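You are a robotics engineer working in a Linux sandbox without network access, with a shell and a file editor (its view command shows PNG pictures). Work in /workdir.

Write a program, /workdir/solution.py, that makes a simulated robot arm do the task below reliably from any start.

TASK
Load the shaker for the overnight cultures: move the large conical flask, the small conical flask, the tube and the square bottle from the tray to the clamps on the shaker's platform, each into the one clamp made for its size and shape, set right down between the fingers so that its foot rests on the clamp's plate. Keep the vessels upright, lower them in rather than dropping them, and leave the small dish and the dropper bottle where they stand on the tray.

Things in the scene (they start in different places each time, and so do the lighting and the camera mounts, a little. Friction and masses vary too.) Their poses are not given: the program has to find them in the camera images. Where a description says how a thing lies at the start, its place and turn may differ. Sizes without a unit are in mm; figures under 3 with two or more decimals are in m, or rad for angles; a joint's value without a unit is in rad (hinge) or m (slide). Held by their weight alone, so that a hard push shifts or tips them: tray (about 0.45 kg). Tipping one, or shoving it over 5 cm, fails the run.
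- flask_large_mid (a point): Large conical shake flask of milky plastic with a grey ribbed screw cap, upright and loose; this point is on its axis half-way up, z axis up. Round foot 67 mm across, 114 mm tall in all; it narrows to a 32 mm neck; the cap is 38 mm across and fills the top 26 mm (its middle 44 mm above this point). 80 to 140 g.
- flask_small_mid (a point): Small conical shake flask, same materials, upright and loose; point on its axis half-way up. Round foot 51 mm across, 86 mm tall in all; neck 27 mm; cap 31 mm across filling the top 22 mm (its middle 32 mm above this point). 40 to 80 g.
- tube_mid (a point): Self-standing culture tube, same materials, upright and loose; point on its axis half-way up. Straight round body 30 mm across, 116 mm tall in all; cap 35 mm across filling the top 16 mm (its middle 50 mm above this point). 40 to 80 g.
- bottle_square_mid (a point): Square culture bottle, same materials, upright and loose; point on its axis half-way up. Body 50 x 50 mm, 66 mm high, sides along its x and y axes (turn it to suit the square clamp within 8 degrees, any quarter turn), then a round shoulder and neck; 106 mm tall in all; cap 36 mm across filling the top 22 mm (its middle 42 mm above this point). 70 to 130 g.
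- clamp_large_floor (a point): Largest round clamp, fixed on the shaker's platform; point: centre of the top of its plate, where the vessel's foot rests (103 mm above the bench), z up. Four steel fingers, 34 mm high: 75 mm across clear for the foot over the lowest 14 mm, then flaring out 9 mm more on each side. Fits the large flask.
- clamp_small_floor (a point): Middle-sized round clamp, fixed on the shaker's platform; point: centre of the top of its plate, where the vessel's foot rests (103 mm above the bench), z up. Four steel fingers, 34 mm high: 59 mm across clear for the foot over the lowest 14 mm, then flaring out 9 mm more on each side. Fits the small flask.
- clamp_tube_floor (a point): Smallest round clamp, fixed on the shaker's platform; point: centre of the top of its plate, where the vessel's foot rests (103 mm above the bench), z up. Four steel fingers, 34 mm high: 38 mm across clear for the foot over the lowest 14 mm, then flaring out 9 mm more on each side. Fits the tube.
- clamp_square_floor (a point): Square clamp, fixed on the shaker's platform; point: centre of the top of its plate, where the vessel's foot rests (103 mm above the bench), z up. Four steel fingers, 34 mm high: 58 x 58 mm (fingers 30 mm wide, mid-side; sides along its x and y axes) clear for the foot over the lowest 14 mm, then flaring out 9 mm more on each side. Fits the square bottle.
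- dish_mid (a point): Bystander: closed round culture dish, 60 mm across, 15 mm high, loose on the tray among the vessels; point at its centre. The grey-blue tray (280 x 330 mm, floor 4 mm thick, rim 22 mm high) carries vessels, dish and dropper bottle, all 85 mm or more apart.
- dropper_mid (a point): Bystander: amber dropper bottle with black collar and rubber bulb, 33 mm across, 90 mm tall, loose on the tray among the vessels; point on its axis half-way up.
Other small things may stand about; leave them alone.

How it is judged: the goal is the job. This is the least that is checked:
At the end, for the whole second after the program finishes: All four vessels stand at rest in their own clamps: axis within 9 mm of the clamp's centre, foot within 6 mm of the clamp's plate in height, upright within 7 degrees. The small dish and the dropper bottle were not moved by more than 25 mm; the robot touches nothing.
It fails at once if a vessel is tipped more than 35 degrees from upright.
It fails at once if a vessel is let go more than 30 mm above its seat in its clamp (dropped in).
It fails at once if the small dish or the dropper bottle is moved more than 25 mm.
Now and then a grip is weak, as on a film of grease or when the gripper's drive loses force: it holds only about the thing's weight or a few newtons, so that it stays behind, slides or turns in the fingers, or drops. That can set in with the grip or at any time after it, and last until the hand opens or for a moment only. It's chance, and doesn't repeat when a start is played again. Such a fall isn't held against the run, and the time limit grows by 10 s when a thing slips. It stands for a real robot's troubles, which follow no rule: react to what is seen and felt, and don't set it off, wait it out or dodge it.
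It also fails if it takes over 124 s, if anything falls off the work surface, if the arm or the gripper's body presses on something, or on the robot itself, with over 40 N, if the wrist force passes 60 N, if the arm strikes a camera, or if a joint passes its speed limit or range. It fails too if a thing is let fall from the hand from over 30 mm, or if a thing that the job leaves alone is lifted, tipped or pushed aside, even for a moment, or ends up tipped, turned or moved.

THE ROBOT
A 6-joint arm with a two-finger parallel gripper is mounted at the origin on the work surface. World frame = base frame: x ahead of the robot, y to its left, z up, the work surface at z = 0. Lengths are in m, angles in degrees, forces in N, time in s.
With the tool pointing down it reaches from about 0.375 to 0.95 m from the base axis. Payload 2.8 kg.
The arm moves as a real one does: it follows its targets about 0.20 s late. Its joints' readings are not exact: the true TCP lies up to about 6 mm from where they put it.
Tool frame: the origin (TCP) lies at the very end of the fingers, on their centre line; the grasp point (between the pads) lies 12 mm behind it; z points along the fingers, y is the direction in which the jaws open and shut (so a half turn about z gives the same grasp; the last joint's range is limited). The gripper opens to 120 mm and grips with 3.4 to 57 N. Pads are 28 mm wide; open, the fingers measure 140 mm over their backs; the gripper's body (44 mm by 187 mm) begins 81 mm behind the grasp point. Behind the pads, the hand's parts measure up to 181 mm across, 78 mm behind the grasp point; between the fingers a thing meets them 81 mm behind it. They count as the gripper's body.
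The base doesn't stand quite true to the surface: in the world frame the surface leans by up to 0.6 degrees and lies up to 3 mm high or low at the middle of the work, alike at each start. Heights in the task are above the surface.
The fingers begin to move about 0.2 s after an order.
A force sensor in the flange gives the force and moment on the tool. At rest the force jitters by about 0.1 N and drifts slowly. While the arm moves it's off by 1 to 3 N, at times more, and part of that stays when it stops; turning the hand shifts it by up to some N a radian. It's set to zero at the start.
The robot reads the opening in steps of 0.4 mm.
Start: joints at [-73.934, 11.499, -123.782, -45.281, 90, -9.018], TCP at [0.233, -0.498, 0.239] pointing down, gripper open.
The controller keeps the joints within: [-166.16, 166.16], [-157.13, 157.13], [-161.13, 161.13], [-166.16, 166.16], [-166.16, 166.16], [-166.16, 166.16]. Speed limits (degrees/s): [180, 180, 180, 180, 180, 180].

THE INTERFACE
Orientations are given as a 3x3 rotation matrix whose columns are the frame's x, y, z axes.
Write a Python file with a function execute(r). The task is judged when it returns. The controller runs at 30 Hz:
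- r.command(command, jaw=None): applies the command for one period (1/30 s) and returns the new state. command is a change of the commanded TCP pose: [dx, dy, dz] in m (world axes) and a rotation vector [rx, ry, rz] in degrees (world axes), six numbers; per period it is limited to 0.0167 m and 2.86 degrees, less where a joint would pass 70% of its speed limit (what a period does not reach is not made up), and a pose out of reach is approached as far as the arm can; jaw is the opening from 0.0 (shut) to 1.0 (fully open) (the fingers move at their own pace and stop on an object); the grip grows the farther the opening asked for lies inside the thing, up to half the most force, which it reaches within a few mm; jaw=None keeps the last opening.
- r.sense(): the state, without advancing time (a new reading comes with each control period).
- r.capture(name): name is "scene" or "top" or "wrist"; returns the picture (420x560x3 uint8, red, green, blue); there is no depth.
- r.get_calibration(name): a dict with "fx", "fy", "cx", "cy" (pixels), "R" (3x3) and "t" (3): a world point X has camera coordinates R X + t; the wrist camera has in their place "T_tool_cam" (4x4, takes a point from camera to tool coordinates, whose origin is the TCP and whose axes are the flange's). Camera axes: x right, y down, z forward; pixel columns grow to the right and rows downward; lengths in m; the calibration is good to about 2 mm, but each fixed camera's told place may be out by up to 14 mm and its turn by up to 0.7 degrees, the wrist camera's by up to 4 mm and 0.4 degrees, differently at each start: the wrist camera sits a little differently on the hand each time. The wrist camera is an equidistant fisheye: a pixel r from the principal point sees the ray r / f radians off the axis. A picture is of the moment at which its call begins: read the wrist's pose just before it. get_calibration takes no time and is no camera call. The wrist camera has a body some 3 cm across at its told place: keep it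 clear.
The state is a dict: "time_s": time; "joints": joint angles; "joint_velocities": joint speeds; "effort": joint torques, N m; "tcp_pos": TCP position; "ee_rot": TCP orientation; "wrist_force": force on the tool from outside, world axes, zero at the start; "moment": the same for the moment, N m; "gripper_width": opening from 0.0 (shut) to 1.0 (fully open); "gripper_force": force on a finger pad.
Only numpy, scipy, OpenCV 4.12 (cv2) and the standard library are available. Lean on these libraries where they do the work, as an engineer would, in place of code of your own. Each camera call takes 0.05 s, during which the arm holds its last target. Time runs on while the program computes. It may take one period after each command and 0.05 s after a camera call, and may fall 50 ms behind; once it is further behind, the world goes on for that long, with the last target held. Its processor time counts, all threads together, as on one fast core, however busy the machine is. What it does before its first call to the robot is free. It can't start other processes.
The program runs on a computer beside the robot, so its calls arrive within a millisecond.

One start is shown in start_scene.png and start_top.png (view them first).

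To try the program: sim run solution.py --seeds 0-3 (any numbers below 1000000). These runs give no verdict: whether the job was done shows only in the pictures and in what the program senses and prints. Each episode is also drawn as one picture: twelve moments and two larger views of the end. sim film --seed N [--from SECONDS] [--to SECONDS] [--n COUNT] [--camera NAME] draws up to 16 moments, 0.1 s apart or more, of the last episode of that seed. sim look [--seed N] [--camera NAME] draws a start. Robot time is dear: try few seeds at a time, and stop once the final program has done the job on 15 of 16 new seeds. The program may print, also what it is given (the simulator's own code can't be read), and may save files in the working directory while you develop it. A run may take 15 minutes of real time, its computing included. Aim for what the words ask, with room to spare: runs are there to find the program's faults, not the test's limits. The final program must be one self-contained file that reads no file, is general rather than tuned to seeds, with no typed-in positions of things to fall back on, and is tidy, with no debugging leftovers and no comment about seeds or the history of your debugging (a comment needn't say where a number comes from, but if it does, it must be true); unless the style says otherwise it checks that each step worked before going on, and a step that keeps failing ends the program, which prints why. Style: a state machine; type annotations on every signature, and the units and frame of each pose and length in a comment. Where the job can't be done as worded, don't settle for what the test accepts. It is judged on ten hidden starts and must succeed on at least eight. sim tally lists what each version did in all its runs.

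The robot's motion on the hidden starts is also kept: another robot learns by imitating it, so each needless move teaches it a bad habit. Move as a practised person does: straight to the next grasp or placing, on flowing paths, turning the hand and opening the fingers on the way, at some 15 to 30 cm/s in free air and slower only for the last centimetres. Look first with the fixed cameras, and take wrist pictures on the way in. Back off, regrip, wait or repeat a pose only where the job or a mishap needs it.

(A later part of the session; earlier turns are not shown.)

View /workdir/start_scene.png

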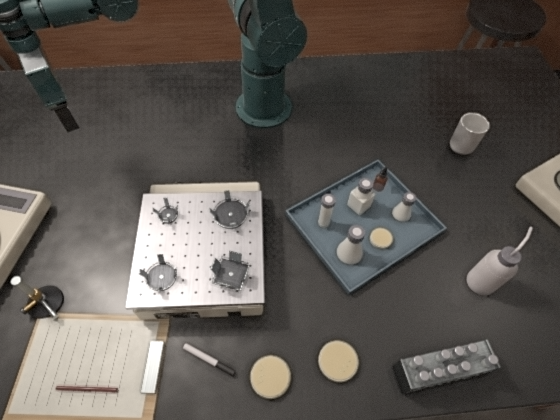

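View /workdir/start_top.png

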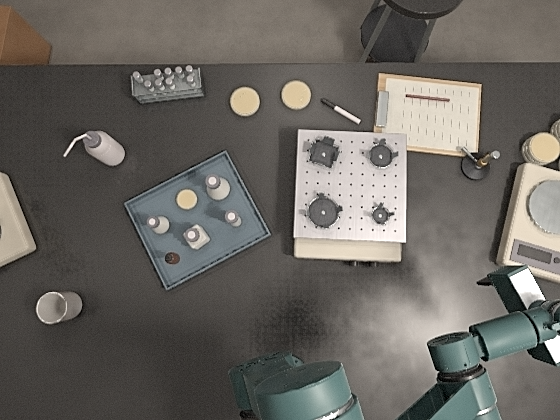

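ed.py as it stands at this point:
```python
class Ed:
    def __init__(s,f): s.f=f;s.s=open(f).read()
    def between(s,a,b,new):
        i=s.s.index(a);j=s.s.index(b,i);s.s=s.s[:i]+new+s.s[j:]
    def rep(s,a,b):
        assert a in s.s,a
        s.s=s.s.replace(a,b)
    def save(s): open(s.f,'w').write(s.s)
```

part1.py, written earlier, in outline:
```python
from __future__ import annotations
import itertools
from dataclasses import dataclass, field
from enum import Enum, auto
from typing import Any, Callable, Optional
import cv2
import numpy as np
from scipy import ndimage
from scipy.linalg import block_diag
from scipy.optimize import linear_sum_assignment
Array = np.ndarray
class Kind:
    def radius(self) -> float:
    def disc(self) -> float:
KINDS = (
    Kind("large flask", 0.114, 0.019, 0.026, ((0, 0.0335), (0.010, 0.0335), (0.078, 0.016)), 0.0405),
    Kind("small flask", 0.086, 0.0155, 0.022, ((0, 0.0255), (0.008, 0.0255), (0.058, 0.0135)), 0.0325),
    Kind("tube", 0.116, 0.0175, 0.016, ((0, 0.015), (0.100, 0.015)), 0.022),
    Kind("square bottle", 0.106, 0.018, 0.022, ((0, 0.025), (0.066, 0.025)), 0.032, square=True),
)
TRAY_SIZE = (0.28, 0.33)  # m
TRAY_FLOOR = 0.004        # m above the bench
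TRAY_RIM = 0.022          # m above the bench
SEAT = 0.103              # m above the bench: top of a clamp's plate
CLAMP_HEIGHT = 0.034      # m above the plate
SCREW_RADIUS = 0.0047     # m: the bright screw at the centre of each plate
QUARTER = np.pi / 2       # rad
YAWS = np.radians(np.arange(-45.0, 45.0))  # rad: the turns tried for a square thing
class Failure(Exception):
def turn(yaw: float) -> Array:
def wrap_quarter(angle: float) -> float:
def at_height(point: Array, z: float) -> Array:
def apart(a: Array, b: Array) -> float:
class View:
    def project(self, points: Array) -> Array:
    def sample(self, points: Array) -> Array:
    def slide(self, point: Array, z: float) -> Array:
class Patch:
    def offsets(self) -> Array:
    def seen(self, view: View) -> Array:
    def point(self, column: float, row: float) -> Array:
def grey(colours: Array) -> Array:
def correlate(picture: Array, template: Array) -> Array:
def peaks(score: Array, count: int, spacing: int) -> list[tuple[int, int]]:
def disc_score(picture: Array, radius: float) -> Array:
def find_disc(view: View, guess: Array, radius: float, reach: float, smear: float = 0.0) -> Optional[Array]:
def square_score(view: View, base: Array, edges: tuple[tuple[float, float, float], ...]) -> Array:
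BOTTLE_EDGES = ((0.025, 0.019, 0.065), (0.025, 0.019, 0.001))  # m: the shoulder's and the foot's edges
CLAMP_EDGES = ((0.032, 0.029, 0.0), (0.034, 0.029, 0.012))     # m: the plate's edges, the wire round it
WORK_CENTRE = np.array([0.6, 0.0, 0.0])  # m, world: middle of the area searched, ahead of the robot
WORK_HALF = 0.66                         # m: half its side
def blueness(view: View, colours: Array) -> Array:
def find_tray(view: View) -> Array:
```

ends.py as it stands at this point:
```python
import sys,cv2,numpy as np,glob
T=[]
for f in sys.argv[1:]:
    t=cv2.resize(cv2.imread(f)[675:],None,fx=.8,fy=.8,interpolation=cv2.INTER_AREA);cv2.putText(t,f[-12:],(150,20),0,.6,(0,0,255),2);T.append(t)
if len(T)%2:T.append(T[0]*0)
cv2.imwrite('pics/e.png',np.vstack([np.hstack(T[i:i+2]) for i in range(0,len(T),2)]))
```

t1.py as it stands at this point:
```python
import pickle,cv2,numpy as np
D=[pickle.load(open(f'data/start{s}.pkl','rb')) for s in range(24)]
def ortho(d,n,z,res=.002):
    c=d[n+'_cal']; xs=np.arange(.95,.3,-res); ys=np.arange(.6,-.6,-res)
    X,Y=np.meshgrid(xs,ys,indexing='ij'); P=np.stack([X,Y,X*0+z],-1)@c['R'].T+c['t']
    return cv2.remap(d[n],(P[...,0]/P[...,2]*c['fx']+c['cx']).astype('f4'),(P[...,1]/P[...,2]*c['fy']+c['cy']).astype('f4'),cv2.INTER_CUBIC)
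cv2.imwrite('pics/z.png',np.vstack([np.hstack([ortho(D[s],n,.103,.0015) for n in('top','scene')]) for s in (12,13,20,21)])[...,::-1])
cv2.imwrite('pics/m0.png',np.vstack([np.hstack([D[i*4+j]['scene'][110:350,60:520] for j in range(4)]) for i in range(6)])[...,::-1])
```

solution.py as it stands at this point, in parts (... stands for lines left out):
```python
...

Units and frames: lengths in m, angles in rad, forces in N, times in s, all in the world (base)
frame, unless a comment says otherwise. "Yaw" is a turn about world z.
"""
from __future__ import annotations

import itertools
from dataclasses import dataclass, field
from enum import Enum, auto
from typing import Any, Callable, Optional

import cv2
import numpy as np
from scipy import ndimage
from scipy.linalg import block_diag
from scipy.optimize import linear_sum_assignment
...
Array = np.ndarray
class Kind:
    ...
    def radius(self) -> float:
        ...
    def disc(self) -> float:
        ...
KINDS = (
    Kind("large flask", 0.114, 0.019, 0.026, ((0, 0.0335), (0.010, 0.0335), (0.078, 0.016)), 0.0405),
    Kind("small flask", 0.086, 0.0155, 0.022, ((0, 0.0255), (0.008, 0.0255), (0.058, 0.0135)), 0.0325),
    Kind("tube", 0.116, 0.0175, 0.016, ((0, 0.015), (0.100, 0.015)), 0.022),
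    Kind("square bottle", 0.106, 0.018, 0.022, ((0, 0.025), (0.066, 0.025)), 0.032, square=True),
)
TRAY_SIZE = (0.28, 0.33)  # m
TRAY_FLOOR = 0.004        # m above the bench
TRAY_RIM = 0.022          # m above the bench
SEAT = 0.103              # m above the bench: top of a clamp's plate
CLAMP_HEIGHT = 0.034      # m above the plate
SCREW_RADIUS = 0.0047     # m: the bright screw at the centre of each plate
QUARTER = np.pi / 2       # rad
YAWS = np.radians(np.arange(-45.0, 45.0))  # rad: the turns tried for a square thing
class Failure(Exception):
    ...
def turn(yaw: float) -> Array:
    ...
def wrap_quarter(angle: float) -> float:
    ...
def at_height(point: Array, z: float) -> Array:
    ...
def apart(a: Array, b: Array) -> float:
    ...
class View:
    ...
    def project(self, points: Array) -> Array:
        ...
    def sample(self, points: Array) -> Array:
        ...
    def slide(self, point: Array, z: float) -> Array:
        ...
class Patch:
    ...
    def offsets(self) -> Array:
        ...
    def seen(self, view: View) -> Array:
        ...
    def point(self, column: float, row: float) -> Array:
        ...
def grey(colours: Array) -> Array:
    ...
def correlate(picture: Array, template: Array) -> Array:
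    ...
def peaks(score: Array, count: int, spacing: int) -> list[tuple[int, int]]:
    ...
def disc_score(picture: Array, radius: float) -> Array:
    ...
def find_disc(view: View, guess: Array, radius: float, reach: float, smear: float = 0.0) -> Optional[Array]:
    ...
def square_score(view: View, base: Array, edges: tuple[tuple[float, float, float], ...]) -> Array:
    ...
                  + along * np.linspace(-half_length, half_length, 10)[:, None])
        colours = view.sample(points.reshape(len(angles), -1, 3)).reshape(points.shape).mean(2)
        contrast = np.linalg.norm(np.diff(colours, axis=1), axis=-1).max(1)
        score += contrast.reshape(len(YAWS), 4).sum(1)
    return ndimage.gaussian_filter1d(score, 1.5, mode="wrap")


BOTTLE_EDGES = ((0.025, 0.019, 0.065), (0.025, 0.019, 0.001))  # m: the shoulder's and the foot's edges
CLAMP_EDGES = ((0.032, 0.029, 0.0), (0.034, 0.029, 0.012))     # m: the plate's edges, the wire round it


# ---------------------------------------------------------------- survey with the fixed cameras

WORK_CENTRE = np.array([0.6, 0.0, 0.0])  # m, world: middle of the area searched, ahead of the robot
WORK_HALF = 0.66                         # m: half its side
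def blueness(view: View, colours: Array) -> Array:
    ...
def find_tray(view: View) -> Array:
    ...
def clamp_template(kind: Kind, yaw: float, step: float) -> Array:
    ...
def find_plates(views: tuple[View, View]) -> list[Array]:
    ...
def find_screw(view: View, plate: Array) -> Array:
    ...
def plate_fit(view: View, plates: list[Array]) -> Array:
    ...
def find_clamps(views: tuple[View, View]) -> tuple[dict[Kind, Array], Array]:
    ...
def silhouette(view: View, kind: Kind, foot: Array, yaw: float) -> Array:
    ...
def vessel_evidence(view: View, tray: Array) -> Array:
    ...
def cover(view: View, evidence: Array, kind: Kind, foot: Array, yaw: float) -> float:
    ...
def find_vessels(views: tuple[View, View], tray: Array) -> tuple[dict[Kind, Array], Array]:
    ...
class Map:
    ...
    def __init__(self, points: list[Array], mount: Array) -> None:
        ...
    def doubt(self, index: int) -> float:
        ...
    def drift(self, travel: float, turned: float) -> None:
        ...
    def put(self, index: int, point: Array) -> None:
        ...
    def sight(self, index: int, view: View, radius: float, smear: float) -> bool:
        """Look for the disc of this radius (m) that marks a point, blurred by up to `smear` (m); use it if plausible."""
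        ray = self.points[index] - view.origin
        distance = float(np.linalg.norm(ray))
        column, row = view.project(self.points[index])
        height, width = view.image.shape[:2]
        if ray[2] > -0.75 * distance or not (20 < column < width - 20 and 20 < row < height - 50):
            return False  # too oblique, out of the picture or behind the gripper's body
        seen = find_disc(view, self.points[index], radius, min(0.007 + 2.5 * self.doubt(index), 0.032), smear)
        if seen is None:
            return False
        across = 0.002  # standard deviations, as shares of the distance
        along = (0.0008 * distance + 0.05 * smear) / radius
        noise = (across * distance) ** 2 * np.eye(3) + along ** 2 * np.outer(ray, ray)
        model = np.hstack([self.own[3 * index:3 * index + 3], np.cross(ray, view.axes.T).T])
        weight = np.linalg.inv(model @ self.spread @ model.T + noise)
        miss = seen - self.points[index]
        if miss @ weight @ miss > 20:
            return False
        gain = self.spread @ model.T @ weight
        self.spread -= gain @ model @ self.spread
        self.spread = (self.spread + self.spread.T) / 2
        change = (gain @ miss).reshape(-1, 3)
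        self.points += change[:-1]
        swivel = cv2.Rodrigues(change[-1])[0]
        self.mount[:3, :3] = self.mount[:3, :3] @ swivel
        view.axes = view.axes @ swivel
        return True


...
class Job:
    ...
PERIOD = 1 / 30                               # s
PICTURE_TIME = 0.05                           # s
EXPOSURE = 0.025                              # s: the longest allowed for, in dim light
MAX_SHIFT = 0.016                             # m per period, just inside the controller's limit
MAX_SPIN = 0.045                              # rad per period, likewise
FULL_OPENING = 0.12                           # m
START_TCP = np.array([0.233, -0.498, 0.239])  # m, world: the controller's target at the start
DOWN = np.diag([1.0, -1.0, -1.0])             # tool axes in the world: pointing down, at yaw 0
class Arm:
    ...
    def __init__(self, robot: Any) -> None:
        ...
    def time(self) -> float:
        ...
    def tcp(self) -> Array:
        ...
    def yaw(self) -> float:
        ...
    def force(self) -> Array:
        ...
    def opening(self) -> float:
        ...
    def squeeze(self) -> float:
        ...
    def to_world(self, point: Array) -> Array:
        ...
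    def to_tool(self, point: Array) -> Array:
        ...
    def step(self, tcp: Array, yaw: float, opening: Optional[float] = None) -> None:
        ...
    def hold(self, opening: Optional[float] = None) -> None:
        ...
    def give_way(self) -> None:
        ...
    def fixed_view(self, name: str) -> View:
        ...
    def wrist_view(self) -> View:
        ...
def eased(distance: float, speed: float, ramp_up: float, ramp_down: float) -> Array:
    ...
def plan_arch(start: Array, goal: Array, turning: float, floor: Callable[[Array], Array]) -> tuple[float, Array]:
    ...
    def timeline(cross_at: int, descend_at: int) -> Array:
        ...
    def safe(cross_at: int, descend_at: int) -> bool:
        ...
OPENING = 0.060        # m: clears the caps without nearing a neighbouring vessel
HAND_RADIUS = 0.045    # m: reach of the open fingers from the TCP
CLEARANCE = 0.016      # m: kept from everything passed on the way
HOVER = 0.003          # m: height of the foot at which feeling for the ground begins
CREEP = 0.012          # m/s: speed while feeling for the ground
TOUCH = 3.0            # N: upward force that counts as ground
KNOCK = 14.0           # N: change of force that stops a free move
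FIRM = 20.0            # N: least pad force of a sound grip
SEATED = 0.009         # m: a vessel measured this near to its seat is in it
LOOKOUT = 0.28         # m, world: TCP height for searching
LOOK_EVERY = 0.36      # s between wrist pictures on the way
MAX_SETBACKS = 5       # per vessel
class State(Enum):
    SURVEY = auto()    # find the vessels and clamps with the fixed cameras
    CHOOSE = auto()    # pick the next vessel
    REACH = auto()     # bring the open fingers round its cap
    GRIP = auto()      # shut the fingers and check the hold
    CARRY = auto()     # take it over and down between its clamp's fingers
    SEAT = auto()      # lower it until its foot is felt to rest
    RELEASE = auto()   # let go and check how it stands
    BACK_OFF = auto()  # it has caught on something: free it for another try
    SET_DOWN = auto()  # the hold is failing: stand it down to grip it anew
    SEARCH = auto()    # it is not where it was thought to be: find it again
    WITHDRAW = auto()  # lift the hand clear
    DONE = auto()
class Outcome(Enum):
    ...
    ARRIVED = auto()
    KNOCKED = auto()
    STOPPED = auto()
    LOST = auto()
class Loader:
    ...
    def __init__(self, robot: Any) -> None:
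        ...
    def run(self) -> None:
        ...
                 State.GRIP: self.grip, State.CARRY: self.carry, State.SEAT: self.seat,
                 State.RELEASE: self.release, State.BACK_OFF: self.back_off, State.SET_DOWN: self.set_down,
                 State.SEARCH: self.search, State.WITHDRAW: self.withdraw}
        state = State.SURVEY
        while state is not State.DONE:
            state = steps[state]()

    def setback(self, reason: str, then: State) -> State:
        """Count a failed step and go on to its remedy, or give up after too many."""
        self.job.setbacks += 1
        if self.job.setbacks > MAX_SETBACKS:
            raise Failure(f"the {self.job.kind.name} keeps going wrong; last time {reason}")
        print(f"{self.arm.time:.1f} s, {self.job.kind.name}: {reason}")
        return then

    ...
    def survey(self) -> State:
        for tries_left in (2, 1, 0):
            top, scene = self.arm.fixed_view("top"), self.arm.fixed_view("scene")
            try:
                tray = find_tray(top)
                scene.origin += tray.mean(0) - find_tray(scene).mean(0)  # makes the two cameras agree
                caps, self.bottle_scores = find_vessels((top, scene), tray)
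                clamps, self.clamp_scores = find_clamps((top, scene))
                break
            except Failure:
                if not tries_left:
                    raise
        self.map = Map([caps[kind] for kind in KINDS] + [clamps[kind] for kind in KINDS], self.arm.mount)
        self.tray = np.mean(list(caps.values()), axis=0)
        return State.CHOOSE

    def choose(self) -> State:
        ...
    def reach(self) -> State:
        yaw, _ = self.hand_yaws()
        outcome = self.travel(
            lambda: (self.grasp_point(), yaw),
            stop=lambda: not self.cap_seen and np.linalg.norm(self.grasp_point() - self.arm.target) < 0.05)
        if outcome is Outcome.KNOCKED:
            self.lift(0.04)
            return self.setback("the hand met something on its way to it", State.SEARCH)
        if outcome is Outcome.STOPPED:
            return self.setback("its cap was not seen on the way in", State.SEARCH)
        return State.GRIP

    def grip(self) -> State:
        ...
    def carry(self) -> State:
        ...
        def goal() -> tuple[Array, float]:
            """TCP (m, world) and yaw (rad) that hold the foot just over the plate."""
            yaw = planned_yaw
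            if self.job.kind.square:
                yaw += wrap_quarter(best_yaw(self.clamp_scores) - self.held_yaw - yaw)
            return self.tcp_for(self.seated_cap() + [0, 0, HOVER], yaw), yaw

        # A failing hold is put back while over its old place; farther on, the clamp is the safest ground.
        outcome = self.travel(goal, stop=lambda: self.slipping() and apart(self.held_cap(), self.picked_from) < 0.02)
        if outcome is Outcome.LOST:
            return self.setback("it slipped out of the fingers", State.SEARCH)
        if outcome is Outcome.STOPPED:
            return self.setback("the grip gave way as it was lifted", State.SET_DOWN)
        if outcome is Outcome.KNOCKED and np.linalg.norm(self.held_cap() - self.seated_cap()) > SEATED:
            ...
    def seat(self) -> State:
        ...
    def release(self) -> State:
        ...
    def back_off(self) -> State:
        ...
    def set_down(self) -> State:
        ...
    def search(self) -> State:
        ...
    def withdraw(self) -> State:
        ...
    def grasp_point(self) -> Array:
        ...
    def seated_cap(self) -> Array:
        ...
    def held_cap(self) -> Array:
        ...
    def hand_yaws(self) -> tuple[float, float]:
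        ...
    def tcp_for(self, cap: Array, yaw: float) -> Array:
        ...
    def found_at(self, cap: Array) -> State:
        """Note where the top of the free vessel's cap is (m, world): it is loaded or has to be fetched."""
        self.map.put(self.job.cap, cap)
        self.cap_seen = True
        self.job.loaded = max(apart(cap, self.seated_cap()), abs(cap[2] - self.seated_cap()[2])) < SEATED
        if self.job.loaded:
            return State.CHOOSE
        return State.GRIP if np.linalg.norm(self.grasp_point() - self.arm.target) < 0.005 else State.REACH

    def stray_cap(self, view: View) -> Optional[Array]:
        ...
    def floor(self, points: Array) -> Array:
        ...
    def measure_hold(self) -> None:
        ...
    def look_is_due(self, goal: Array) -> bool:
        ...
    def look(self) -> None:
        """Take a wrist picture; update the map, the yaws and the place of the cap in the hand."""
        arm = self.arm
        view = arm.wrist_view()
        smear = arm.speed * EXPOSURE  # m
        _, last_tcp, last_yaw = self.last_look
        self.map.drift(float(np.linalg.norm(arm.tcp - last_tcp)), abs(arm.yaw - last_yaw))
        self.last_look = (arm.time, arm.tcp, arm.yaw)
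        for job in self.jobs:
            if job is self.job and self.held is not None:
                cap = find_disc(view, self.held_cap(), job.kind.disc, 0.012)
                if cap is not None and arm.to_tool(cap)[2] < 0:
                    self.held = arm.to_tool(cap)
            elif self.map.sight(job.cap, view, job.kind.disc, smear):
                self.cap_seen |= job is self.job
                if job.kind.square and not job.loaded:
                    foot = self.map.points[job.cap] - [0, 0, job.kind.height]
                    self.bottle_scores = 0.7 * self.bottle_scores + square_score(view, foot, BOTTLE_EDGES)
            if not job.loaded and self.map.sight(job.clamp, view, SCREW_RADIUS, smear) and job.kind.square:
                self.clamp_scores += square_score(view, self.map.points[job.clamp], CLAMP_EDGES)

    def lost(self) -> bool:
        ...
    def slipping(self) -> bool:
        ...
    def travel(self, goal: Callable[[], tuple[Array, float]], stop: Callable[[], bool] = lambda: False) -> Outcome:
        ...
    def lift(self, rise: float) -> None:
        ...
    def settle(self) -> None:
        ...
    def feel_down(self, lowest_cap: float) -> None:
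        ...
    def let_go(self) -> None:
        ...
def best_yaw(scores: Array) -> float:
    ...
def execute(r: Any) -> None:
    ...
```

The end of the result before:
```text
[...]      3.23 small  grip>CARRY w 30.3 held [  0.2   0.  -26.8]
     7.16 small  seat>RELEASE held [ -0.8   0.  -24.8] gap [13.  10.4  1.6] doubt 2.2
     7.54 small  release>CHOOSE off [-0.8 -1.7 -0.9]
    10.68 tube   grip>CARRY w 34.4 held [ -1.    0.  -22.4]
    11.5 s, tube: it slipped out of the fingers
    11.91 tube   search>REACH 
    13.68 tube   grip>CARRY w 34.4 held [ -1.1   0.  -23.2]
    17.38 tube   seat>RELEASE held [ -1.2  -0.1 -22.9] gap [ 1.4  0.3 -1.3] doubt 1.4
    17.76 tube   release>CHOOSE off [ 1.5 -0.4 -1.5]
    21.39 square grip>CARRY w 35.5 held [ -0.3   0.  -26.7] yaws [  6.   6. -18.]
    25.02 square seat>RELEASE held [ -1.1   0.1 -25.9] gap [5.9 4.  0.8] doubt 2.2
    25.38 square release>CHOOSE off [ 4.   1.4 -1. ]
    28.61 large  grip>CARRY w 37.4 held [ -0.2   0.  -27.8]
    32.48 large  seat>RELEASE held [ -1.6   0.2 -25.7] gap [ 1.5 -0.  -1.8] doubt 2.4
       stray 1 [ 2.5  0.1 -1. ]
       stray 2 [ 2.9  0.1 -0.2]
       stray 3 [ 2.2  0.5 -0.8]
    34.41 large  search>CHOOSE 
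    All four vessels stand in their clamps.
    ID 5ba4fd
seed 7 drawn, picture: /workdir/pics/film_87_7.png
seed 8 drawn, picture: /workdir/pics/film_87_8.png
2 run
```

```bash
cd /workdir; python3 - <<'E'
from ed import Ed
e=Ed('part2.py')
e.rep('''        if outcome is Outcome.STOPPED:
            return State.CARRY
''','''        if outcome is Outcome.STOPPED:
            self.look()
            return State.SET_DOWN if self.slipping() else State.CARRY
''')
e.rep("self.held_cap(), job.kind.disc, 0.012)","self.held_cap(), job.kind.disc, 0.018)")
e.between("        self.job.loaded = max(","            return State.CHOOSE",'''        aside, above = apart(cap, self.seated_cap()), cap[2] - self.seated_cap()[2]  # m
        self.job.loaded = max(aside, abs(above)) < SEATED
        if self.job.loaded:
            self.report(f"loaded, cap {aside * 1000:.0f} mm off centre and {above * 1000:+.0f} mm in height")
''')
e.rep('''        print(f"{self.arm.time:.1f} s, {self.job.kind.name}: {reason}")
''','''        self.report(reason)
''')
e.rep("    def setback(",'''    def report(self, news: str) -> None:
        """Tell the operator about the vessel being handled."""
        print(f"{self.arm.time:.1f} s, {self.job.kind.name}: {news}")

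    def setback(''')
e.save()
E
cat part1.py part2.py > solution.py; awk 'length>118{print FILENAME": "FNR": "length}' solution.py; python3 -m pyflakes solution.py; sed -n '/^def disc_score/,/^def square_score/p;/the state machine$/,$p' solution.py
```

```text
solution.py: 419: 121
solution.py:13:1: 'dataclasses.field' imported but unused
def disc_score(picture: Array, radius: float) -> Array:
    """How much each cell looks like the centre of a bright disc (radius in cells) in a darker ring."""
    offsets = Patch(np.zeros(3), radius + 2, 1.0).offsets()
    radial = np.linalg.norm(offsets, axis=-1)
    ring = np.exp(-(radial - radius) ** 2)
    inward = -offsets * (ring / ring.sum() / np.maximum(radial, 1))[..., None]
    smooth = cv2.GaussianBlur(picture, (0, 0), 1.0)
    slopes = [cv2.Sobel(smooth, -1, 1 - axis, axis, scale=1 / 8) for axis in (0, 1)]
    steepness = cv2.magnitude(*slopes) + 1.0  # only a slope's direction counts, so shading does not
    return sum(cv2.filter2D(slopes[axis] / steepness, -1, inward[..., axis], borderType=cv2.BORDER_CONSTANT)
               for axis in (0, 1))


def find_disc(view: View, guess: Array, radius: float, reach: float, smear: float = 0.0) -> Optional[Array]:
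    """Centre (m, world) of a level bright disc of this radius (m) within `reach` (m) of the guess.

    Its distance from the camera comes from its apparent size. `smear` (m) is the most motion blur
    to be expected. None if no clean disc is seen.
    """
    patch = Patch(guess, reach + 1.35 * radius, radius / 7)
    _, best, _, cell = cv2.minMaxLoc(disc_score(grey(patch.seen(view)), 7))
    if best < (0.55 if radius > SCREW_RADIUS else 0.8):  # a glint passes for a small disc more easily
        return None
    centre = patch.point(*cell)
    angles = np.linspace(0, 2 * np.pi, 48, endpoint=False)
    spokes = np.stack([np.cos(angles), np.sin(angles), 0 * angles], -1)
    radii = np.linspace(0.45, 1.55, 75) * radius
    # The rim is the middle of the fall in linear light, which motion blur widens but does not shift.
    light = grey(view.sample(centre + spokes[:, None] * radii[:, None])) ** 2.2
    fall = -ndimage.gaussian_filter1d(light, 4, axis=1, order=1, mode="nearest")
    fall = np.maximum(fall - 0.35 * fall.max(1, keepdims=True), 1e-6)
    fall *= np.abs(radii - radii[fall.argmax(1), None]) < 0.1 * radius + smear / 2
    rim = fall @ radii / fall.sum(1)
    # Its distance along each spoke: size + offset of the centre + elongation.
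    terms = np.c_[np.ones(len(rim)), spokes[:, :2], np.cos(2 * angles), np.sin(2 * angles)]
    pixel = np.linalg.norm(centre - view.origin) / view.lens["fx"]  # m
    tolerance = max(0.06 * radius, 0.55 * pixel)
    good = np.abs(rim - np.median(rim)) < 3 * tolerance + smear / 8
    for slack in (2.0, 1.4, 1.0):
        fit = np.linalg.lstsq(terms[good], rim[good], rcond=None)[0]
        good = np.abs(terms @ fit - rim) < slack * tolerance
    if good.mean() < 0.8 or np.hypot(*fit[3:]) > tolerance + smear / 8:
        return None
    return view.origin + (centre + at_height(fit[1:3], 0) - view.origin) * radius / fit[0]


def square_score(view: View, base: Array, edges: tuple[tuple[float, float, float], ...]) -> Array:
# ---------------------------------------------------------------- the state machine

OPENING = 0.060        # m: clears the caps without nearing a neighbouring vessel
HAND_RADIUS = 0.045    # m: reach of the open fingers from the TCP
CLEARANCE = 0.016      # m: kept from everything passed on the way
HOVER = 0.003          # m: height of the foot at which feeling for the ground begins
CREEP = 0.012          # m/s: speed while feeling for the ground
TOUCH = 3.0            # N: upward force that counts as ground
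KNOCK = 14.0           # N: change of force that stops a free move
FIRM = 20.0            # N: least pad force of a sound grip
SEATED = 0.009         # m: a vessel measured this near to its seat is in it
LOOKOUT = 0.28         # m, world: TCP height for searching
LOOK_EVERY = 0.36      # s between wrist pictures on the way
MAX_SETBACKS = 5       # per vessel


class State(Enum):
    SURVEY = auto()    # find the vessels and clamps with the fixed cameras
    CHOOSE = auto()    # pick the next vessel
    REACH = auto()     # bring the open fingers round its cap
    GRIP = auto()      # shut the fingers and check the hold
    CARRY = auto()     # take it over and down between its clamp's fingers
    SEAT = auto()      # lower it until its foot is felt to rest
    RELEASE = auto()   # let go and check how it stands
    BACK_OFF = auto()  # it has caught on something: free it for another try
    SET_DOWN = auto()  # the hold is failing: stand it down to grip it anew
    SEARCH = auto()    # it is not where it was thought to be: find it again
    WITHDRAW = auto()  # lift the hand clear
    DONE = auto()


class Outcome(Enum):
    """How a move ended."""
    ARRIVED = auto()
    KNOCKED = auto()
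    STOPPED = auto()
    LOST = auto()


class Loader:
    """Each state is a method that does one step, checks it and returns the next state."""

    def __init__(self, robot: Any) -> None:
        self.arm = Arm(robot)
        self.jobs = [Job(kind, n, n + len(KINDS)) for n, kind in enumerate(KINDS)]
        self.job = self.jobs[0]
        self.map: Map
        self.tray: Array                    # m, world: the middle of the vessels at the start
        self.bottle_scores: Array           # evidence for each of YAWS being the bottle's, world
        self.clamp_scores: Array            # the same for the square clamp
        self.held: Optional[Array] = None   # top of the held cap, m, tool frame
        self.held_at_grip = np.zeros(3)     # the same just after gripping
        self.held_yaw = 0.0                 # rad: the held bottle's yaw less the hand's
        self.picked_from = np.zeros(3)      # m, world: the top of the cap when it was gripped
        self.cap_seen = False               # whether the wrist camera has seen the chosen vessel
        self.calm = self.arm.force          # N, world axes: the force read while touching nothing
        self.last_look = (self.arm.time, self.arm.tcp, self.arm.yaw)  # s; m, world; rad

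    def run(self) -> None:
        """Step through the states until the job is done."""
        steps = {State.SURVEY: self.survey, State.CHOOSE: self.choose, State.REACH: self.reach,
                 State.GRIP: self.grip, State.CARRY: self.carry, State.SEAT: self.seat,
                 State.RELEASE: self.release, State.BACK_OFF: self.back_off, State.SET_DOWN: self.set_down,
                 State.SEARCH: self.search, State.WITHDRAW: self.withdraw}
        state = State.SURVEY
        while state is not State.DONE:
            state = steps[state]()

    def report(self, news: str) -> None:
        """Tell the operator about the vessel being handled."""
        print(f"{self.arm.time:.1f} s, {self.job.kind.name}: {news}")

    def setback(self, reason: str, then: State) -> State:
        """Count a failed step and go on to its remedy, or give up after too many."""
        self.job.setbacks += 1
        if self.job.setbacks > MAX_SETBACKS:
            raise Failure(f"the {self.job.kind.name} keeps going wrong; last time {reason}")
        self.report(reason)
        return then

    # ---- states

    def survey(self) -> State:
        for tries_left in (2, 1, 0):
            top, scene = self.arm.fixed_view("top"), self.arm.fixed_view("scene")
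            try:
                tray = find_tray(top)
                scene.origin += tray.mean(0) - find_tray(scene).mean(0)  # makes the two cameras agree
                caps, self.bottle_scores = find_vessels((top, scene), tray)
                clamps, self.clamp_scores = find_clamps((top, scene))
                break
            except Failure:
                if not tries_left:
                    raise
        self.map = Map([caps[kind] for kind in KINDS] + [clamps[kind] for kind in KINDS], self.arm.mount)
        self.tray = np.mean(list(caps.values()), axis=0)
        return State.CHOOSE

    def choose(self) -> State:
        """The far clamps are filled first, so that nothing need be carried over a loaded vessel."""
        waiting = [job for job in self.jobs if not job.loaded]
        if not waiting:
            return State.WITHDRAW
        self.job = max(waiting, key=lambda job: apart(self.map.points[job.clamp], self.tray))
        self.cap_seen = False
        return State.REACH

    def reach(self) -> State:
        yaw, _ = self.hand_yaws()
        outcome = self.travel(
            lambda: (self.grasp_point(), yaw),
            stop=lambda: not self.cap_seen and np.linalg.norm(self.grasp_point() - self.arm.target) < 0.05)
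        if outcome is Outcome.KNOCKED:
            self.lift(0.04)
            return self.setback("the hand met something on its way to it", State.SEARCH)
        if outcome is Outcome.STOPPED:
            return self.setback("its cap was not seen on the way in", State.SEARCH)
        return State.GRIP

    def grip(self) -> State:
        arm, kind = self.arm, self.job.kind
        deadline, firm_for = arm.time + 0.8, 0
        while firm_for < 2 and arm.time < deadline:
            arm.hold(2 * kind.cap_radius - 0.012)
            firm_for = firm_for + 1 if arm.squeeze > FIRM else 0
        if abs(arm.opening - 2 * kind.cap_radius) > 0.003:
            return self.setback(f"the fingers shut to {arm.opening * 1000:.0f} mm, not on its cap", State.SEARCH)
        if firm_for < 2:
            return self.setback("the grip is weak", State.RELEASE)
        self.measure_hold()
        return State.CARRY

    def carry(self) -> State:
        _, planned_yaw = self.hand_yaws()

        def goal() -> tuple[Array, float]:
            """TCP (m, world) and yaw (rad) that hold the foot just over the plate."""
            yaw = planned_yaw
            if self.job.kind.square:
                yaw += wrap_quarter(best_yaw(self.clamp_scores) - self.held_yaw - yaw)
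            return self.tcp_for(self.seated_cap() + [0, 0, HOVER], yaw), yaw

        # A failing hold is put back while over its old place; farther on, the clamp is the safest ground.
        outcome = self.travel(goal, stop=lambda: self.slipping() and apart(self.held_cap(), self.picked_from) < 0.02)
        if outcome is Outcome.LOST:
            return self.setback("it slipped out of the fingers", State.SEARCH)
        if outcome is Outcome.STOPPED:
            return self.setback("the grip gave way as it was lifted", State.SET_DOWN)
        if outcome is Outcome.KNOCKED and np.linalg.norm(self.held_cap() - self.seated_cap()) > SEATED:
            return self.setback("it met something before reaching the plate", State.BACK_OFF)
        return State.SEAT

    def seat(self) -> State:
        self.feel_down(self.seated_cap()[2] - SEATED)
        if self.lost():
            return self.setback("it slipped out of the fingers in its clamp", State.SEARCH)
        gap = self.held_cap()[2] - self.seated_cap()[2]  # m
        if gap > SEATED:
            return self.setback(f"it caught on the clamp {gap * 1000:.0f} mm above the plate", State.BACK_OFF)
        return State.RELEASE

    def release(self) -> State:
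        self.let_go()
        cap = find_disc(self.arm.wrist_view(), self.map.points[self.job.cap], self.job.kind.disc, 0.02)
        if cap is None:
            return self.setback("its cap was not seen after letting go", State.SEARCH)
        return self.found_at(cap)

    def back_off(self) -> State:
        """The vessel is lifted out and aside, which lets the camera see the clamp's screw again."""
        yaw = self.arm.target_yaw
        self.lift(0.04)
        aside = self.seated_cap() + turn(yaw) @ [-0.05, 0, CLAMP_HEIGHT + 0.035]  # m, world
        self.travel(lambda: (self.tcp_for(aside, yaw), yaw))
        self.look()
        return State.SEARCH if self.lost() else State.CARRY

    def set_down(self) -> State:
        """Should the hold prove sound on the way down, the vessel is carried on instead."""
        yaw = self.arm.target_yaw
        outcome = self.travel(lambda: (self.tcp_for(self.picked_from, yaw), yaw), stop=lambda: not self.slipping())
        if outcome is Outcome.STOPPED:
            self.look()
            return State.SET_DOWN if self.slipping() else State.CARRY
        self.settle()
        return State.SEARCH if self.lost() else State.RELEASE

    def search(self) -> State:
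        """Look from where the hand is, then from up to two places higher up."""
        self.let_go()
        yaw = self.arm.target_yaw
        last = at_height(self.map.points[self.job.cap], LOOKOUT)
        for offset in (None, (0.0, 0.0, 0.0), (-0.05, 0.06, 0.0)):  # m, world axes turned by the yaw
            if offset is not None:
                self.travel(lambda: (last + turn(yaw) @ offset, yaw))
            cap = self.stray_cap(self.arm.wrist_view())
            if cap is not None:
                return self.found_at(cap)
        raise Failure(f"the {self.job.kind.name} is not standing anywhere near; it may have fallen over")

    def withdraw(self) -> State:
        self.lift(0.07)
        print("All four vessels stand in their clamps.")
        return State.DONE

    # ---- where things are

    def grasp_point(self) -> Array:
        """TCP (m, world) that lays the pads over the whole height of the cap."""
        return self.map.points[self.job.cap] - [0, 0, self.job.kind.cap_height / 2 + 0.015]

    def seated_cap(self) -> Array:
        """Where the top of the cap is (m, world) once the vessel rests in its clamp."""
        return self.map.points[self.job.clamp] + [0, 0, self.job.kind.height]

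    def held_cap(self) -> Array:
        """Top of the cap in the hand, m, world."""
        return self.arm.to_world(self.held)

    def hand_yaws(self) -> tuple[float, float]:
        """The hand's yaws (rad, world) for picking the vessel up and for putting it in.

        The hand faces away from the base, as the arm carries it, but never so far that the clamp
        comes up from behind, hidden by the fingers. The square bottle's turn is shared by both ends.
        """
        cap, clamp = self.map.points[self.job.cap], self.map.points[self.job.clamp]
        pick, put, course = (float(np.arctan2(v[1], v[0])) for v in (cap, clamp, clamp - cap))
        put += float(np.clip(np.clip(put, course - QUARTER, course + QUARTER) - put, -0.5, 0.5))
        if not self.job.kind.square:
            return pick, put
        extra = wrap_quarter(best_yaw(self.clamp_scores) - best_yaw(self.bottle_scores) - (put - pick))
        return pick - 0.7 * extra, put + 0.3 * extra

    def tcp_for(self, cap: Array, yaw: float) -> Array:
        """TCP (m, world) that brings the top of the held cap to a point (m, world) at a yaw (rad)."""
        return cap - turn(yaw) @ DOWN @ self.held

    def found_at(self, cap: Array) -> State:
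        """Note where the top of the free vessel's cap is (m, world): it is loaded or has to be fetched."""
        self.map.put(self.job.cap, cap)
        self.cap_seen = True
        aside, above = apart(cap, self.seated_cap()), cap[2] - self.seated_cap()[2]  # m
        self.job.loaded = max(aside, abs(above)) < SEATED
        if self.job.loaded:
            self.report(f"loaded, cap {aside * 1000:.0f} mm off centre and {above * 1000:+.0f} mm in height")
            return State.CHOOSE
        return State.GRIP if np.linalg.norm(self.grasp_point() - self.arm.target) < 0.005 else State.REACH

    def stray_cap(self, view: View) -> Optional[Array]:
        """Top of the vessel's cap (m, world) if it stands near its last place, low down or on the shaker."""
        kind, last = self.job.kind, self.map.points[self.job.cap]
        others = [self.map.points[job.cap] for job in self.jobs if job is not self.job]
        found = []
        for ground, headroom in ((TRAY_FLOOR, 0.02), (SEAT, CLAMP_HEIGHT + 0.01)):  # m
            patch = Patch(at_height(last, ground + kind.height), 0.18, kind.disc / 5)
            for cell in peaks(disc_score(grey(patch.seen(view)), 5), 6, 10):
                cap = find_disc(view, patch.point(*cell), kind.disc, 0.005)
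                if (cap is not None and -0.02 < cap[2] - patch.centre[2] < headroom
                        and all(apart(view.slide(cap, other[2]), other) > 0.02 for other in others)):
                    found.append(cap)
        return min(found, key=lambda cap: apart(cap, last), default=None)

    def floor(self, points: Array) -> Array:
        """Lowest safe TCP height (m) over each of the points (m, world) for the hand and its load."""
        carrying = self.held is not None
        hang = self.job.kind.height + self.held[2] if carrying else 0.0  # m of the load below the TCP
        things = [(self.map.points[job.clamp], job.kind.plate + 0.02, CLAMP_HEIGHT) for job in self.jobs]
        things += [(self.map.points[job.cap], job.kind.radius, 0.0) for job in self.jobs
                   if not (carrying and job is self.job)]
        tops = np.full(len(points), SEAT)  # clears the platform, the tray's rim and the bystanders
        for point, radius, extra in things:
            near = np.linalg.norm(points[:, :2] - point[:2], axis=1) < radius + HAND_RADIUS + 0.01
            tops[near] = np.maximum(tops[near], point[2] + extra)
        return tops + hang + CLEARANCE

    def measure_hold(self) -> None:
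        """Take a wrist picture of the vessel just gripped, to learn how it sits in the hand."""
        arm, kind = self.arm, self.job.kind
        view = arm.wrist_view()
        cap = find_disc(view, self.map.points[self.job.cap], kind.disc, 0.012)
        if cap is None:
            cap = self.map.points[self.job.cap]
        if kind.square:
            scores = square_score(view, cap - [0, 0, kind.height], BOTTLE_EDGES)
            self.held_yaw = best_yaw(scores + 0.3 * self.bottle_scores) - arm.yaw
        self.held = arm.to_tool(cap)
        # The pads centre the cap, so whatever offset it shows along tool y is the camera mount's error.
        error = self.held * [0, 1, 0]  # m, tool frame
        arm.mount[:3, 3] -= error
        self.map.points -= arm.state["ee_rot"] @ error
        self.held = self.held_at_grip = self.held - error
        self.picked_from = self.held_cap()
        self.last_look = (arm.time, arm.tcp, arm.yaw)

    def look_is_due(self, goal: Array) -> bool:
        """Pictures are taken on the approach to a goal (TCP, m, world) and while a load is lifted."""
        arm = self.arm
        lifting = self.held is not None and 0.003 < np.linalg.norm(self.held_cap() - self.picked_from) < 0.06
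        nearing = apart(arm.tcp, goal) < 0.25 and np.linalg.norm(goal - arm.target) > 0.02
        return (lifting or nearing) and arm.time - self.last_look[0] > LOOK_EVERY

    def look(self) -> None:
        """Take a wrist picture; update the map, the yaws and the place of the cap in the hand."""
        arm = self.arm
        view = arm.wrist_view()
        smear = arm.speed * EXPOSURE  # m
        _, last_tcp, last_yaw = self.last_look
        self.map.drift(float(np.linalg.norm(arm.tcp - last_tcp)), abs(arm.yaw - last_yaw))
        self.last_look = (arm.time, arm.tcp, arm.yaw)
        for job in self.jobs:
            if job is self.job and self.held is not None:
                cap = find_disc(view, self.held_cap(), job.kind.disc, 0.018)
                if cap is not None and arm.to_tool(cap)[2] < 0:
                    self.held = arm.to_tool(cap)
            elif self.map.sight(job.cap, view, job.kind.disc, smear):
                self.cap_seen |= job is self.job
                if job.kind.square and not job.loaded:
                    foot = self.map.points[job.cap] - [0, 0, job.kind.height]
                    self.bottle_scores = 0.7 * self.bottle_scores + square_score(view, foot, BOTTLE_EDGES)
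            if not job.loaded and self.map.sight(job.clamp, view, SCREW_RADIUS, smear) and job.kind.square:
                self.clamp_scores += square_score(view, self.map.points[job.clamp], CLAMP_EDGES)

    def lost(self) -> bool:
        """Whether the fingers have shut past the cap that they held."""
        return self.held is not None and self.arm.opening < 2 * self.job.kind.cap_radius - 0.006

    def slipping(self) -> bool:
        """Whether the pads have lost their force or the cap has moved between them."""
        return self.arm.squeeze < FIRM or np.linalg.norm(self.held - self.held_at_grip) > 0.006

    # ---- moves

    def travel(self, goal: Callable[[], tuple[Array, float]], stop: Callable[[], bool] = lambda: False) -> Outcome:
        """Follow an arch to a goal (TCP in m, world; yaw in rad) that wrist pictures refine on the way.

        The move ends early on a knock, if the load is lost, or when `stop` says so.
        """
        arm = self.arm
        start, start_yaw = arm.target, arm.target_yaw
        aim, aim_yaw = goal()
        crest, timeline = plan_arch(start, aim, aim_yaw - start_yaw, self.floor)
        began = arm.time
        for _ in range(len(timeline) + 30):
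            latest, latest_yaw = goal()
            aim, aim_yaw = aim + 0.25 * (latest - aim), aim_yaw + 0.25 * (latest_yaw - aim_yaw)
            looking = self.look_is_due(latest)
            # The target stands still during a picture; running half of that ahead evens out the speed.
            tick = (arm.time - began + looking * PICTURE_TIME / 2) / PERIOD + 1
            up, over, down = (np.interp(tick, np.arange(len(timeline)), part) for part in timeline.T)
            height = start[2] + up * (crest - start[2]) - down * (crest - aim[2])
            arm.step(at_height(start + over * (aim - start), height), start_yaw + over * (aim_yaw - start_yaw),
                     OPENING if self.held is None else None)
            if np.linalg.norm(arm.force - self.calm) > KNOCK:
                arm.give_way()
                return Outcome.KNOCKED
            self.calm += np.clip(0.1 * (arm.force - self.calm), -0.15, 0.15)
            if self.lost():
                return Outcome.LOST
            if stop():
                return Outcome.STOPPED
            if over == 1 and np.linalg.norm(latest - arm.target) < 0.0007:
                break
            if looking:
                self.look()
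        return Outcome.ARRIVED

    def lift(self, rise: float) -> None:
        """Move straight up by `rise` (m)."""
        start = self.arm.target
        for progress in eased(rise, 0.2, 0.4, 0.4):
            self.arm.step(start + [0, 0, rise * progress], self.arm.target_yaw)

    def settle(self) -> None:
        """Let the lagging arm come down to its target, giving way if the foot lands first."""
        arm = self.arm
        for waited in range(15):
            arm.hold()
            if arm.force[2] - self.calm[2] > TOUCH:
                arm.give_way()
                return
            if waited > 2 and arm.tcp[2] - arm.target[2] < 0.001:
                return

    def feel_down(self, lowest_cap: float) -> None:
        """Creep down until the foot is felt to rest or the cap's top is at this height (m, world)."""
        arm = self.arm
        while arm.force[2] - self.calm[2] < TOUCH and self.held_cap()[2] > lowest_cap and not self.lost():
            arm.step(arm.target - [0, 0, CREEP * PERIOD], arm.target_yaw)
        arm.give_way()

    def let_go(self) -> None:
        """Open the fingers until they are clear of the cap."""
        arm = self.arm
        if self.held is not None:
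            self.map.put(self.job.cap, self.held_cap())
            self.held = None
        deadline = arm.time + 1.5
        while arm.opening < OPENING - 0.008:
            if arm.time > deadline:
                raise Failure("the fingers do not open")
            arm.hold(OPENING)


def best_yaw(scores: Array) -> float:
    """The yaw (rad) with the most evidence."""
    return float(YAWS[scores.argmax()])


def execute(r: Any) -> None:
    """Load the shaker, or say why that failed."""
    try:
        Loader(r).run()
    except Failure as failure:
        print(f"Stopped: {failure}")
```

```bash
cd /workdir; python3 - <<'E'
from ed import Ed
e=Ed('part1.py');e.rep("dataclass, field","dataclass")
e.rep("BOTTLE_EDGES = ((",'''def best_yaw(scores: Array) -> float:
    """The one of YAWS (rad, world) with the highest score."""
    return float(YAWS[scores.argmax()])


BOTTLE_EDGES = ((''');e.save()
e=Ed('part2.py');e.between("def best_yaw","def execute","")
e.rep('''Look for the disc of this radius (m) that marks a point, blurred by up to `smear` (m); use it if plausible.''','''Look for a point's disc of this radius (m), blurred by up to `smear` (m); use it if plausible.''')
e.rep("outcome = self.travel(goal, stop=lambda: self.slipping()","outcome = self.travel(\n            goal, stop=lambda: self.slipping()")
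e.rep("CLEARANCE = 0.016      # m: kept from everything passed on the way","CLEARANCE = 0.016      # m: kept above the things passed on the way")
e.save()
import pickle
from part1 import *
M=[]
for s in range(64):
    d=pickle.load(open(f'data/start{s}.pkl','rb'))
    V=[View(d[n],c,c['R'].T,-c['R'].T@c['t']) for n in('top','scene') for c in [d[n+'_cal']]]
    tr=find_tray(V[0]);V[1].origin+=tr.mean(0)-find_tray(V[1]).mean(0);cl,_=find_clamps(V);ve,_=find_vessels(V,tr)
    M.append((min(apart(a,b) for a in cl.values() for b in ve.values()),min(np.hypot(*a[:2]) for a in [*cl.values(),*ve.values()])))
print(np.sort(M,0)[:5].round(3))
E
cat part1.py part2.py > solution.py; python3 -m pyflakes solution.py; sim run solution.py --seeds 1000-1005 | tee f1.txt; python3 ends.py $(grep -o '/workdir/pics/film.*png' f1.txt)
```

View /workdir/pics/e.png

```text
[[0.179 0.415]
 [0.182 0.433]
 [0.185 0.437]
 [0.192 0.437]
 [0.201 0.44 ]]
seed 1000: ran (33.39 s, 0.16 s of it while the program computed)
  peaks (forces smoothed over 0.04 s; joint_speed as a share of its limit): {'wrist_N': 7.06, 'joint_speed': 0.28}
  printed:
    8.2 s, tube: loaded, cap 2 mm off centre and -0 mm in height
    15.8 s, large flask: loaded, cap 2 mm off centre and +1 mm in height
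    19.6 s, square bottle: the grip gave way as it was lifted
    25.1 s, square bottle: loaded, cap 2 mm off centre and +0 mm in height
    31.3 s, small flask: loaded, cap 2 mm off centre and +0 mm in height
    All four vessels stand in their clamps.
seed 1001: ran (30.32 s, 0.17 s of it while the program computed)
  peaks (forces smoothed over 0.04 s; joint_speed as a share of its limit): {'wrist_N': 9.18, 'joint_speed': 0.38}
  printed:
    7.1 s, square bottle: loaded, cap 2 mm off centre and +0 mm in height
    14.6 s, small flask: loaded, cap 0 mm off centre and -2 mm in height
    21.9 s, large flask: loaded, cap 1 mm off centre and -1 mm in height
    23.5 s, tube: its cap was not seen on the way in
    28.2 s, tube: loaded, cap 0 mm off centre and -5 mm in height
    All four vessels stand in their clamps.
seed 1002: ran (34.39 s, 0.16 s of it while the program computed)
  peaks (forces smoothed over 0.04 s; joint_speed as a share of its limit): {'wrist_N': 7.64, 'joint_speed': 0.24}
  printed:
    10.2 s, small flask: loaded, cap 2 mm off centre and -1 mm in height
    18.4 s, tube: loaded, cap 2 mm off centre and -0 mm in height
    25.3 s, square bottle: loaded, cap 2 mm off centre and +2 mm in height
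    32.3 s, large flask: loaded, cap 2 mm off centre and -2 mm in height
    All four vessels stand in their clamps.
seed 1003: ran (32.54 s, 0.17 s of it while the program computed)
  peaks (forces smoothed over 0.04 s; joint_speed as a share of its limit): {'wrist_N': 8.01, 'joint_speed': 0.38}
  printed:
    8.0 s, large flask: loaded, cap 2 mm off centre and +0 mm in height
    15.6 s, square bottle: loaded, cap 2 mm off centre and -0 mm in height
    23.0 s, tube: loaded, cap 1 mm off centre and -2 mm in height
    30.4 s, small flask: loaded, cap 2 mm off centre and -1 mm in height
    All four vessels stand in their clamps.
seed 1004: ran (31.87 s, 0.17 s of it while the program computed)
  peaks (forces smoothed over 0.04 s; joint_speed as a share of its limit): {'wrist_N': 7.67, 'joint_speed': 0.28}
  printed:
    6.9 s, large flask: loaded, cap 1 mm off centre and -0 mm in height
    14.2 s, square bottle: loaded, cap 2 mm off centre and -1 mm in height
    22.5 s, tube: loaded, cap 1 mm off centre and -3 mm in height
    29.8 s, small flask: loaded, cap 2 mm off centre and -2 mm in height
    All four vessels stand in their clamps.
seed 1005: ran (36.1 s, 0.13 s of it while the program computed)
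  peaks (forces smoothed over 0.04 s; joint_speed as a share of its limit): {'wrist_N': 8.61, 'joint_speed': 0.31}
  printed:
    10.0 s, large flask: loaded, cap 2 mm off centre and -2 mm in height
    17.9 s, small flask: loaded, cap 2 mm off centre and -2 mm in height
    26.6 s, square bottle: loaded, cap 3 mm off centre and -0 mm in height
    34.0 s, tube: loaded, cap 1 mm off centre and -3 mm in height
    All four vessels stand in their clamps.
seed 1000 drawn, picture: /workdir/pics/film_93_1000.png
seed 1001 drawn, picture: /workdir/pics/film_93_1001.png
seed 1002 drawn, picture: /workdir/pics/film_93_1002.png
seed 1003 drawn, picture: /workdir/pics/film_93_1003.png
seed 1004 drawn, picture: /workdir/pics/film_93_1004.png
seed 1005 drawn, picture: /workdir/pics/film_93_1005.png
6 run
```

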